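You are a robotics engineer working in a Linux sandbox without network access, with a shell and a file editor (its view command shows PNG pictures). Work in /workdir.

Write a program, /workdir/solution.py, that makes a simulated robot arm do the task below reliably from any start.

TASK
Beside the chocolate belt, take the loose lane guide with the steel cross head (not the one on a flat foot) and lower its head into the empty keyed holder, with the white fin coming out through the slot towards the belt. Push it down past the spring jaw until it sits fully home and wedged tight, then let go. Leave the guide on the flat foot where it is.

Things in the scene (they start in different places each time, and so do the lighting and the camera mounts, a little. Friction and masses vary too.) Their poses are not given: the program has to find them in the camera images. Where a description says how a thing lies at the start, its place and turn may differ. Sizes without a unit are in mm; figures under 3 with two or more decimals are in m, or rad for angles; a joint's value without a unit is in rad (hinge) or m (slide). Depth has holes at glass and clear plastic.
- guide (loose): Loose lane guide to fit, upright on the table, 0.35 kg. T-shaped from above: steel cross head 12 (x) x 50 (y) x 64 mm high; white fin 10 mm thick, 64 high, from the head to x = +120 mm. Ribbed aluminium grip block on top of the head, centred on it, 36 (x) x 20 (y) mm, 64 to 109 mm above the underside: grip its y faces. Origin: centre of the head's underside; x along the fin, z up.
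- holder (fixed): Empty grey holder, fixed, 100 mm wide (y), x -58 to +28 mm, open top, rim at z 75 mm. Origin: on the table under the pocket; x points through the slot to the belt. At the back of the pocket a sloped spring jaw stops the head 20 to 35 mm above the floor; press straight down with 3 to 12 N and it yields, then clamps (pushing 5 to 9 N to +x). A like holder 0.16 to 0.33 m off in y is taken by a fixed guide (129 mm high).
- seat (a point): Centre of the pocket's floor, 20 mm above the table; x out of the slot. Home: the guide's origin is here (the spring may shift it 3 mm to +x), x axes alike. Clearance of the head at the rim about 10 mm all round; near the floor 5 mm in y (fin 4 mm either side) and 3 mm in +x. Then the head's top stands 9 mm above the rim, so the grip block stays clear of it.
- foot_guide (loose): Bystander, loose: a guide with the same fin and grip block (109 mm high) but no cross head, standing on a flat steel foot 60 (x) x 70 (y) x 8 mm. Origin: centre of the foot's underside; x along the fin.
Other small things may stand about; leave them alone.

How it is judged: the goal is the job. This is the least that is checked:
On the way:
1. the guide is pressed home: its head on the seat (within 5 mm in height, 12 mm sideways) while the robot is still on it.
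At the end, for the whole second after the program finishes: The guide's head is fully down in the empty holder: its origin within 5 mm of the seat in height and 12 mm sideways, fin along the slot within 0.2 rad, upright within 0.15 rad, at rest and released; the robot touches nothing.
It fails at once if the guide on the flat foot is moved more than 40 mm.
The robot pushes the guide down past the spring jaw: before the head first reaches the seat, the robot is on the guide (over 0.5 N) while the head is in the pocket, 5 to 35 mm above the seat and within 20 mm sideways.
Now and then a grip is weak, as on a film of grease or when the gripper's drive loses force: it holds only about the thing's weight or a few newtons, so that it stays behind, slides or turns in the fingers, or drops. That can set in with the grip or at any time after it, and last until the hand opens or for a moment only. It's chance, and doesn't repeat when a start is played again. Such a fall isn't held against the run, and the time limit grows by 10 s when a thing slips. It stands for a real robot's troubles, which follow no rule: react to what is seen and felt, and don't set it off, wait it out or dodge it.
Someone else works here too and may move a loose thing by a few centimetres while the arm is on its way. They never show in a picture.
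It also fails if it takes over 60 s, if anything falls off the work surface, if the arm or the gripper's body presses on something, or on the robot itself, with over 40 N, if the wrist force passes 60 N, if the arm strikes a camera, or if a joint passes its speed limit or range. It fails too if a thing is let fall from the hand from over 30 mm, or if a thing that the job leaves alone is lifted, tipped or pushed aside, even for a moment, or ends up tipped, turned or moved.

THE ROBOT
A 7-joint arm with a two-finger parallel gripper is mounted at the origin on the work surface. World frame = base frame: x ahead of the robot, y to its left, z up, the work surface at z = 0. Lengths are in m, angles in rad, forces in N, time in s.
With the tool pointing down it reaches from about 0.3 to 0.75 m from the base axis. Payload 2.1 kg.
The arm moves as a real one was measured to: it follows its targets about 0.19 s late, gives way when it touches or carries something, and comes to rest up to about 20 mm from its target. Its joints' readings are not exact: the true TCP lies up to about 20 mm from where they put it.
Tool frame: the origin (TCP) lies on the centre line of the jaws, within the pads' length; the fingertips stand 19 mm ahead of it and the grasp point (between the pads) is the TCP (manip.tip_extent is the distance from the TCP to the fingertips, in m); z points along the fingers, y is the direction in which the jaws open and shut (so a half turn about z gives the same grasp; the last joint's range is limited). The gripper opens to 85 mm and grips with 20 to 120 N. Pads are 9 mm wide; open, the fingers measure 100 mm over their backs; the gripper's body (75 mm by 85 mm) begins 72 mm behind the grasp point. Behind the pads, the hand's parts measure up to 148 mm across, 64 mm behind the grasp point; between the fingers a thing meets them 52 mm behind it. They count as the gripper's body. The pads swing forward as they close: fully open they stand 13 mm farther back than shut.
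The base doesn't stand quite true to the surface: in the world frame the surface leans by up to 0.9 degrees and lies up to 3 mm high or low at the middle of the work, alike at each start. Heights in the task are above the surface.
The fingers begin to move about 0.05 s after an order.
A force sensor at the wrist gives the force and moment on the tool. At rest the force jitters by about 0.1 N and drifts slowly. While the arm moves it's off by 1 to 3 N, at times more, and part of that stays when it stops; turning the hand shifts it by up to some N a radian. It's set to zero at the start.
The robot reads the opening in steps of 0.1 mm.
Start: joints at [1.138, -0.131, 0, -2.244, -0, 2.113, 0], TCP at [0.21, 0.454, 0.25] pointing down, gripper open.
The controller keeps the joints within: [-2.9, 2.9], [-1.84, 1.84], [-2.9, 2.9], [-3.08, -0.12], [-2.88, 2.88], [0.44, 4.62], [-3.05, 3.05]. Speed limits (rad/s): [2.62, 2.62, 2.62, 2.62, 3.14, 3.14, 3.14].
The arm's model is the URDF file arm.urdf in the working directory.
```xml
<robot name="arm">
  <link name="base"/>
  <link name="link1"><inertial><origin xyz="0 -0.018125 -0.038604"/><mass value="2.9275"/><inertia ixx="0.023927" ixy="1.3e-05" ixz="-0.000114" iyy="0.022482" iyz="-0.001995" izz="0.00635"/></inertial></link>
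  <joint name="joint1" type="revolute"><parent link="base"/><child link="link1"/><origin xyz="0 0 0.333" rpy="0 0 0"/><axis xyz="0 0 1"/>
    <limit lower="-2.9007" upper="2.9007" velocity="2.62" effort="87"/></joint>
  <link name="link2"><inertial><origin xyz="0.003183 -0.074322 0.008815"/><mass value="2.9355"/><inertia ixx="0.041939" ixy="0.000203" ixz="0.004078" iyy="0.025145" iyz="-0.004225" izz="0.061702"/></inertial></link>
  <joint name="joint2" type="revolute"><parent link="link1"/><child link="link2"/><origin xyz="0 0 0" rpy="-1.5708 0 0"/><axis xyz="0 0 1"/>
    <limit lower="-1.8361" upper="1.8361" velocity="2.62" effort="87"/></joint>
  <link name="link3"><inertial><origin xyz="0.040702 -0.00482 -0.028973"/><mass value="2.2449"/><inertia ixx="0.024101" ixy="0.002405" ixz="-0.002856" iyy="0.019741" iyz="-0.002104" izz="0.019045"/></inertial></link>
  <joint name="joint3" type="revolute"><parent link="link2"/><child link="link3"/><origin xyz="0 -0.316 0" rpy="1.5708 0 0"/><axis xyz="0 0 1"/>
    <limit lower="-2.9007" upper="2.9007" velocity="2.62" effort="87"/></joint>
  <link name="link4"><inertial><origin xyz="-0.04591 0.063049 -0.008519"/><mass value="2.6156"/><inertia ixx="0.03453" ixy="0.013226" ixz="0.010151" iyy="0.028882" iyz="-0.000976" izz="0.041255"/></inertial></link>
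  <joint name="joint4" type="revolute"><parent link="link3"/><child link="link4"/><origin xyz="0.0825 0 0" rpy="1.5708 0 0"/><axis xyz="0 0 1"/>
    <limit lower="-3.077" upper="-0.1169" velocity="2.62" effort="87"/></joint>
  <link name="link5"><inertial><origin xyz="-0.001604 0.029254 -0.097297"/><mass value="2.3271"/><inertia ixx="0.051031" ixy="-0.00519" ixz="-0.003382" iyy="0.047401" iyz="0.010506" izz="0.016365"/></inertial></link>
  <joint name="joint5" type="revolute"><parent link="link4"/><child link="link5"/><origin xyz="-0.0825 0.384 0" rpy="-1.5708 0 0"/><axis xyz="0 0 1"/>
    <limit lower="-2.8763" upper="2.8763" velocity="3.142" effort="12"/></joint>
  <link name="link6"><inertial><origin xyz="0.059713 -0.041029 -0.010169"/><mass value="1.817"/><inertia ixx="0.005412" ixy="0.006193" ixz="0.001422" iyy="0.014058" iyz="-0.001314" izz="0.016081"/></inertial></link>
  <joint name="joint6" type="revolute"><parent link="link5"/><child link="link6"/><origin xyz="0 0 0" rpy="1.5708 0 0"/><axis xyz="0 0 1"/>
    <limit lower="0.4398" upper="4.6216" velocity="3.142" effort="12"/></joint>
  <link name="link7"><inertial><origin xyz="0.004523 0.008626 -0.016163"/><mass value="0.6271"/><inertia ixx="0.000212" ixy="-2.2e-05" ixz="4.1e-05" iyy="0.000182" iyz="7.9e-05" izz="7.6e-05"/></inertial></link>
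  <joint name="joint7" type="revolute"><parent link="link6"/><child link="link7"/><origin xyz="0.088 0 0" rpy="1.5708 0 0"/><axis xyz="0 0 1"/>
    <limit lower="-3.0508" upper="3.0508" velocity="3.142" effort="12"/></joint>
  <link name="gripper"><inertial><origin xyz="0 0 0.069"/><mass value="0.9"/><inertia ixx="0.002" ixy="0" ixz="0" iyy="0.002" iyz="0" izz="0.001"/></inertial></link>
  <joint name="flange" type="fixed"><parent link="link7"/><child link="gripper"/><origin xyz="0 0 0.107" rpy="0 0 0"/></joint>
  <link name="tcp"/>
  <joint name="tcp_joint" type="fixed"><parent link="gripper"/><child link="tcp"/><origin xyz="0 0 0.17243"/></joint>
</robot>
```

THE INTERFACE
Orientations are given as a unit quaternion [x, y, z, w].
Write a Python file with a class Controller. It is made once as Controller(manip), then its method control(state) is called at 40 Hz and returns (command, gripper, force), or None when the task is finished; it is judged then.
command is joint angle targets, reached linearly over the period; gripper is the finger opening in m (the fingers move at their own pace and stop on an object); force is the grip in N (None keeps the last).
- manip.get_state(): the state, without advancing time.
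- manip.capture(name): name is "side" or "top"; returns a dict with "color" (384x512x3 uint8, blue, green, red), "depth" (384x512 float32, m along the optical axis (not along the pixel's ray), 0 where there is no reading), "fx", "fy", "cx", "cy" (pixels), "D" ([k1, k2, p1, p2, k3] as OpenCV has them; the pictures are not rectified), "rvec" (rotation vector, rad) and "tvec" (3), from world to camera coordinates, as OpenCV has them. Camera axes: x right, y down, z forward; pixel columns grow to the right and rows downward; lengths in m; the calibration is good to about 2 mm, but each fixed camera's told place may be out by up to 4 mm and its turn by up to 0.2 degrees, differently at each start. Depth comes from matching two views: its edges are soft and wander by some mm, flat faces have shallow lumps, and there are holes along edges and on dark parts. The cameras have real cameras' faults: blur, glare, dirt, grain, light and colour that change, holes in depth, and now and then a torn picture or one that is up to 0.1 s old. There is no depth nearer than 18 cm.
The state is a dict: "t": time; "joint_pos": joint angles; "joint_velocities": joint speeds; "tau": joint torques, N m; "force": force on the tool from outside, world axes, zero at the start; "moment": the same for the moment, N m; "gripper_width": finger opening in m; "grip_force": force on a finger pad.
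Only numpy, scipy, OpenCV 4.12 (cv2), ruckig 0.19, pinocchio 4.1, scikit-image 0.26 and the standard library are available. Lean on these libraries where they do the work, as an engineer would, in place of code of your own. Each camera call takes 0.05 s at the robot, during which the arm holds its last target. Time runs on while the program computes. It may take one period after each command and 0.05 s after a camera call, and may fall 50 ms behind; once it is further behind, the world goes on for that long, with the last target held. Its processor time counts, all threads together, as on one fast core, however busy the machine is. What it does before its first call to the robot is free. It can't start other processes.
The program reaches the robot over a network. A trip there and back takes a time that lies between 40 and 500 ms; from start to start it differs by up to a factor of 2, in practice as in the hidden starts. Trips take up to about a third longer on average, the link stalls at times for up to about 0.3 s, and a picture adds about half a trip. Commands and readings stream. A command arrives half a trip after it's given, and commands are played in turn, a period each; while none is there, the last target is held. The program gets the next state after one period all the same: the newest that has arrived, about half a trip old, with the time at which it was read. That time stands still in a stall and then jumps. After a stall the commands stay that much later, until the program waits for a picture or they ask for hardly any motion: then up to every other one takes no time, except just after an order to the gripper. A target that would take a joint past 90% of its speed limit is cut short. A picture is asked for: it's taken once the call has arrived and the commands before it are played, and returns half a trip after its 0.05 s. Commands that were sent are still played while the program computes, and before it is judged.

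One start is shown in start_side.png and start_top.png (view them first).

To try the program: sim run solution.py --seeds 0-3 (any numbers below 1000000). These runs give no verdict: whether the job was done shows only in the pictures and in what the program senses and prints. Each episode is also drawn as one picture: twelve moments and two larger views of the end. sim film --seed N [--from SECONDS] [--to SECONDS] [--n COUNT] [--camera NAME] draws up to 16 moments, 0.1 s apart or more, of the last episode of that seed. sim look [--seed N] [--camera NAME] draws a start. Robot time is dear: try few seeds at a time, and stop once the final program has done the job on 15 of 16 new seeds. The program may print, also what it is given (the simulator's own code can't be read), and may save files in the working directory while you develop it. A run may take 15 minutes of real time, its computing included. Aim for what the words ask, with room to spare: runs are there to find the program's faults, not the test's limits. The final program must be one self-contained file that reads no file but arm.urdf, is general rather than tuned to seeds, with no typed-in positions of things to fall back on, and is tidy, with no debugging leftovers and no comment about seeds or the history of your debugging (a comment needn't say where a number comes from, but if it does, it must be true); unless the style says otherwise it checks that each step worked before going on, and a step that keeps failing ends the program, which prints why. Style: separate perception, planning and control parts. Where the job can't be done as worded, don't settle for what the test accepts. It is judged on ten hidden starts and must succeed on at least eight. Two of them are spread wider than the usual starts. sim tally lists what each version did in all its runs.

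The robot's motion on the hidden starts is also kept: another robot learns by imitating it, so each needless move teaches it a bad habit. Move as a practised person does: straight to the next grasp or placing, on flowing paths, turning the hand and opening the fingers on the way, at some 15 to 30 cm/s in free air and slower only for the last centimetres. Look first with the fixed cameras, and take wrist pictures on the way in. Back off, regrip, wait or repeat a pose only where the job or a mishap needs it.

View /workdir/start_side.png

View /workdir/start_top.png

```bash
cd /workdir; ls -la; sim --help; sim run --help; sim look --help; sim film --help; nproc; python3 -V
```

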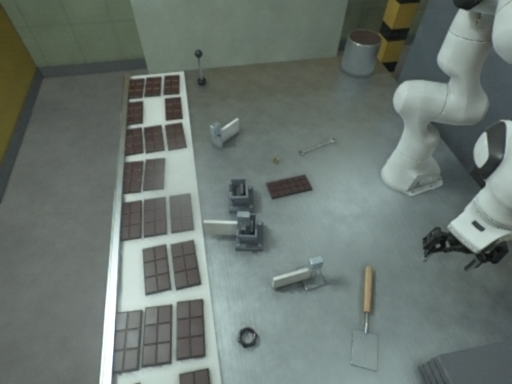

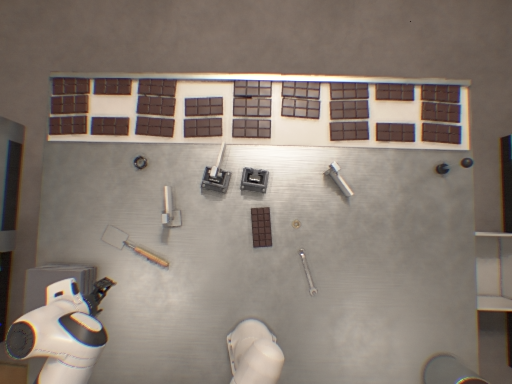

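```text
total 440
drwxr-xr-x  3 agent agent   4096 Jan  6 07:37 .
drwxr-xr-x 23 root  root    4096 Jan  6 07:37 ..
-rw-r--r--  1 agent agent   3549 Jan  1  1970 arm.urdf
drwxr-xr-x  2 agent agent   4096 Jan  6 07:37 pics
-rw-r--r--  1 agent agent 207577 Jan  1  1970 start_side.png
-rw-r--r--  1 agent agent 221434 Jan  1  1970 start_top.png
usage: sim [-h] {run,look,film,tally} ...

positional arguments:
  {run,look,film,tally}

options:
  -h, --help            show this help message and exit
usage: sim run [-h] [--seeds SEEDS] [--film] program

positional arguments:
  program

options:
  -h, --help     show this help message and exit
  --seeds SEEDS
  --film
usage: sim look [-h] [--seed SEED] [--camera CAMERA]

options:
  -h, --help       show this help message and exit
  --seed SEED
  --camera CAMERA
usage: sim film [-h] [--seed SEED] [--from START] [--to STOP] [--n N]
                [--camera CAMERA]

options:
  -h, --help       show this help message and exit
  --seed SEED
  --from START
  --to STOP
  --n N
  --camera CAMERA
4
Python 3.13.15
```

```bash
cd /workdir; mkdir -p data; cat > cap.py <<'E'
import pickle, time, os, numpy as np
class Controller:
    def __init__(s, manip):
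        s.m=manip
        print([a for a in dir(manip) if not a.startswith('_')], manip.tip_extent)
    def control(s, st):
        out=[]
        print(st)
        for n in ['top','side']*3:
            c=s.m.capture(n); c['name']=n; out.append(c); print(n, s.m.get_state()['t'])
        k=len(os.listdir('/workdir/data'))
        pickle.dump(out,open(f'/workdir/data/c{k}.pkl','wb'))
        print(k,{a:b for a,b in out[0].items() if a not in('color','depth')},{a:b for a,b in out[1].items() if a not in('color','depth')})
        return None
E
sim run cap.py --seeds 0; ls data pics
```

```text
seed 0: ran (2.22 s)
  peaks (forces smoothed over 0.04 s; joint_speed as a share of its limit): {'wrist_N': 0.03, 'joint_speed': 0.0}
  printed:
    ['PlanningError', 'capture', 'get_state', 'tip_extent'] 0.019
    {'t': 0.0, 'joint_pos': array([ 1.13799873e+00, -1.26102219e-01, -2.42974528e-05, -2.24325274e+00,
           -3.59531905e-08,  2.11258401e+00,  1.90906064e-06]), 'joint_velocities': array([-0.00189261, -0.00091121, -0.00170904, -0.00024026,  0.00091136,
            0.00306023, -0.00025032]), 'tau': array([ -0.04130496, -26.78793701,  -0.12978284,  23.52926801,
             0.68418977,   2.48092889,  -0.04190012]), 'force': array([0., 0., 0.]), 'moment': array([-0.00439928, -0.00284562, -0.00661722]), 'grip_force': 0.0, 'gripper_width': 0.085436}
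    top 0.1167
    side 0.2667
    top 0.45
    side 0.5917
    top 0.7167
    side 0.8833
    0 {'fx': 314.92800000000005, 'fy': 314.112, 'cx': 248.756, 'cy': 193.3, 'D': array([-0.05142,  0.05377, -0.00019,  0.00067, -0.01749]), 'rvec': array([ 2.20919872, -2.1809238 ,  0.0781235 ]), 'tvec': array([-0.00784185,  0.53177082,  1.16738827]), 'name': 'top'} {'fx': 340.704, 'fy': 340.704, 'cx': 255.5, 'cy': 191.5, 'D': array([-0.05,  0.06,  0.  ,  0.  ,  0.  ]), 'rvec': array([ 0.35167783,  2.85756713, -1.03358871]), 'tvec': array([ 0.51802946, -0.0675629 ,  1.273774  ]), 'name': 'side'}
1 run
data:
c0.pkl

pics:
```

```bash
cd /workdir; sed -i 's/^        print(.*//; s/; print(n, s.m.get_state().*//' cap.py; sim run cap.py --seeds 1-11 | grep -v peaks; ls data pics; cat > v.py <<'E'
import pickle,cv2,numpy as np,sys
def cloud(c):
    h,w=c['depth'].shape
    K=np.array([[c['fx'],0,c['cx']],[0,c['fy'],c['cy']],[0,0,1]])
    u,v=np.meshgrid(np.arange(w),np.arange(h))
    n=cv2.undistortPoints(np.stack([u,v],-1).reshape(-1,1,2).astype(np.float64),K,c['D']).reshape(h,w,2)
    P=np.dstack([n,np.ones((h,w))])*c['depth'][...,None]
    R=cv2.Rodrigues(c['rvec'])[0]
    return (P-c['tvec'])@R
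if __name__=='__main__':
    o=pickle.load(open(f'data/c{sys.argv[1]}.pkl','rb'))
    for c,(x0,y0,x1,y1) in zip(o[:2],[(140,120,380,250),(170,100,370,320)]):
        P=cloud(c); print(-cv2.Rodrigues(c['rvec'])[0].T@c['tvec'])
        z=cv2.applyColorMap(np.clip((P[...,2]+.02)/.16*255,0,255).astype(np.uint8),cv2.COLORMAP_TURBO); z[c['depth']==0]=0
        a=[cv2.resize(i[y0:y1,x0:x1],None,fx=5,fy=5,interpolation=m) for i,m in((c['color'],cv2.INTER_CUBIC),(z,0))]
        cv2.imwrite(f"pics/v_{c['name']}.png",np.vstack(a) if c['name']=='top' else np.hstack(a))
E
python3 v.py 0
```

View /workdir/pics/v_top.png

View /workdir/pics/v_side.png

```text
seed 1: ran (2.22 s)
seed 2: ran (2.31 s)
seed 3: ran (2.37 s)
seed 4: ran (2.17 s)
seed 5: ran (2.5 s)
seed 6: ran (2.23 s)
seed 7: ran (2.17 s)
seed 8: ran (2.48 s)
seed 9: ran (2.48 s)
seed 10: ran (2.23 s)
seed 11: ran (2.24 s)
11 run
data:
c0.pkl
c1.pkl
c10.pkl
c11.pkl
c2.pkl
c3.pkl
c4.pkl
c5.pkl
c6.pkl
c7.pkl
c8.pkl
c9.pkl

pics:
[0.45933321 0.01029536 1.19772454]
[0.71211467 0.71550318 0.93614495]
```

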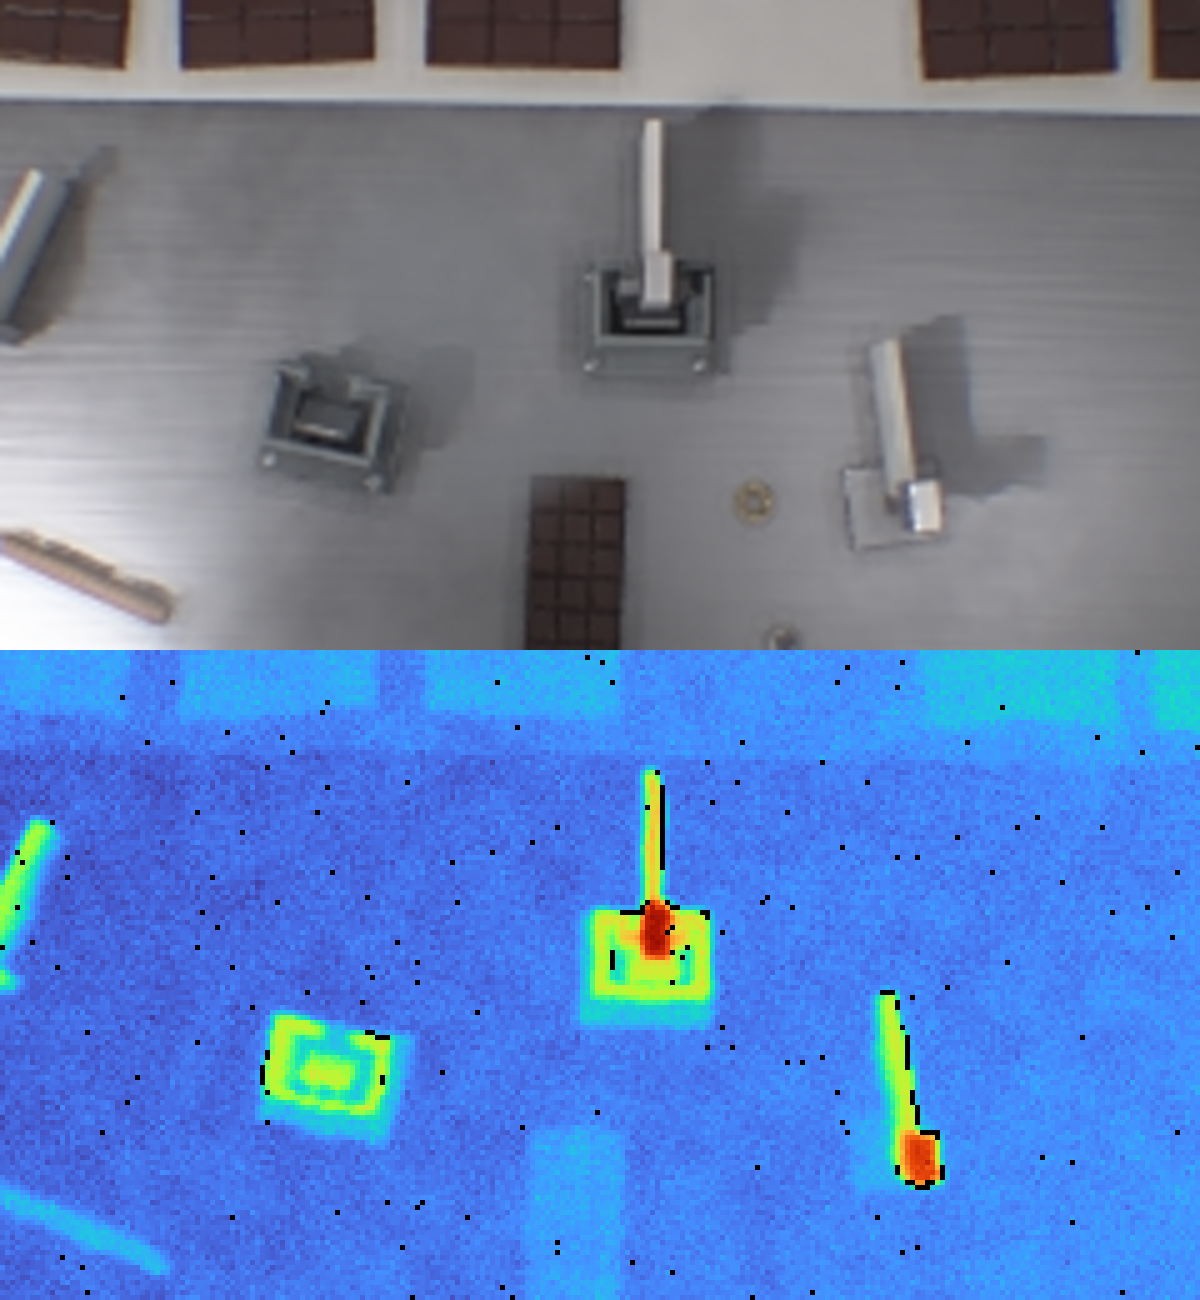

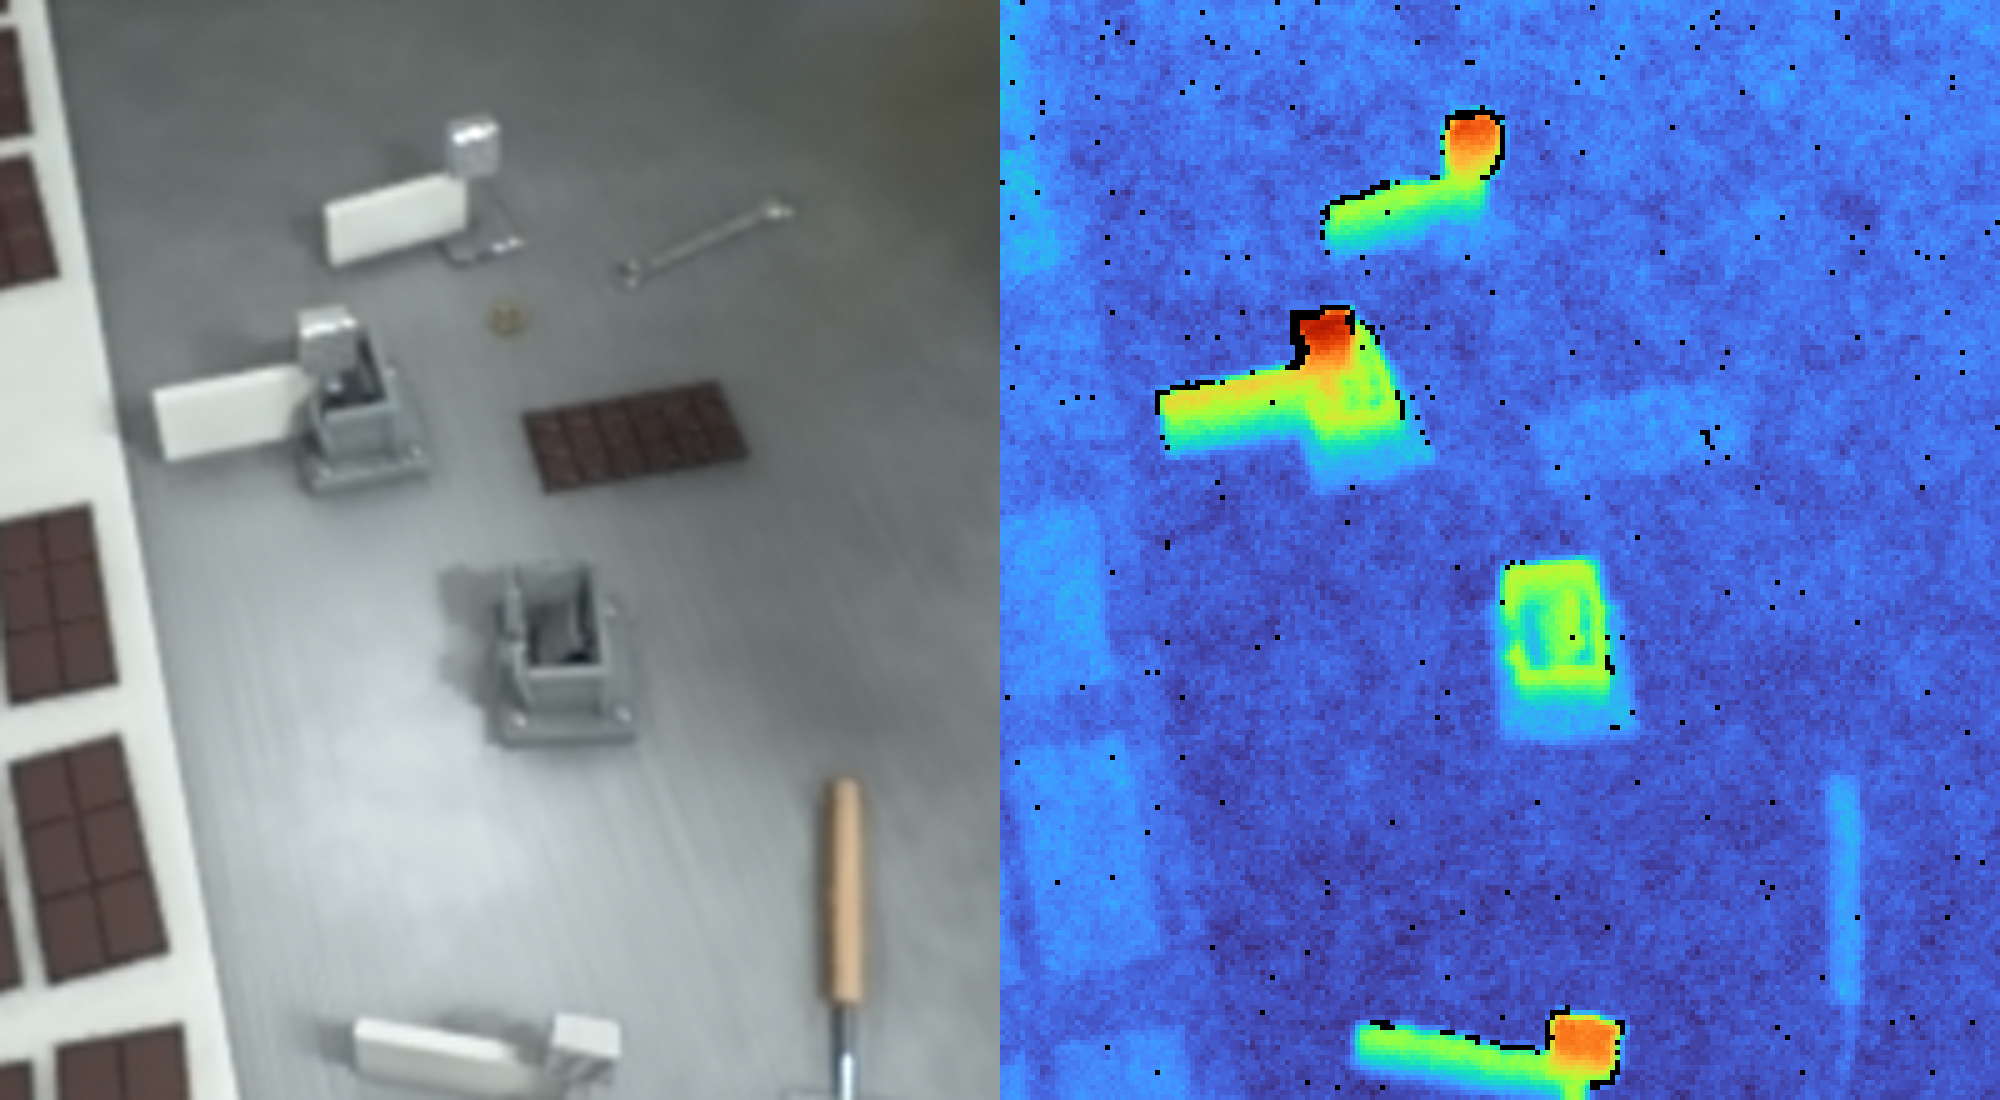

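```bash
cd /workdir; cat > v2.py <<'E'
import pickle,cv2,numpy as np
for i,n in enumerate(['top','side']):
    t=[]
    for k in range(12):
        c=pickle.load(open(f'data/c{k}.pkl','rb'))[i]
        im=c['color'][90:290,80:430] if i==0 else c['color'][70:370,120:470]
        t.append(cv2.resize(im,None,fx=1.5,fy=1.5))
        print(n,k,np.round(-cv2.Rodrigues(c['rvec'])[0].T@c['tvec'],3))
    cv2.imwrite(f'pics/all_{n}.png',np.vstack([np.hstack(t[j:j+4]) for j in (0,4,8)]))
E
python3 v2.py
```

View /workdir/pics/all_top.png

View /workdir/pics/all_side.png

```text
top 0 [0.459 0.01  1.198]
top 1 [ 4.860e-01 -1.000e-03  1.214e+00]
top 2 [0.457 0.002 1.18 ]
top 3 [4.770e-01 1.000e-03 1.206e+00]
top 4 [0.461 0.03  1.181]
top 5 [0.446 0.01  1.189]
top 6 [0.457 0.014 1.178]
top 7 [0.464 0.01  1.213]
top 8 [0.46  0.026 1.214]
top 9 [0.456 0.004 1.202]
top 10 [0.474 0.004 1.197]
top 11 [0.473 0.012 1.215]
side 0 [0.712 0.716 0.936]
side 1 [0.73  0.724 0.928]
side 2 [0.713 0.723 0.939]
side 3 [0.705 0.725 0.93 ]
side 4 [0.729 0.713 0.932]
side 5 [0.705 0.708 0.929]
side 6 [0.714 0.737 0.921]
side 7 [0.72  0.713 0.949]
side 8 [0.737 0.734 0.929]
side 9 [0.723 0.737 0.927]
side 10 [0.705 0.736 0.935]
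side 11 [0.728 0.702 0.938]
```

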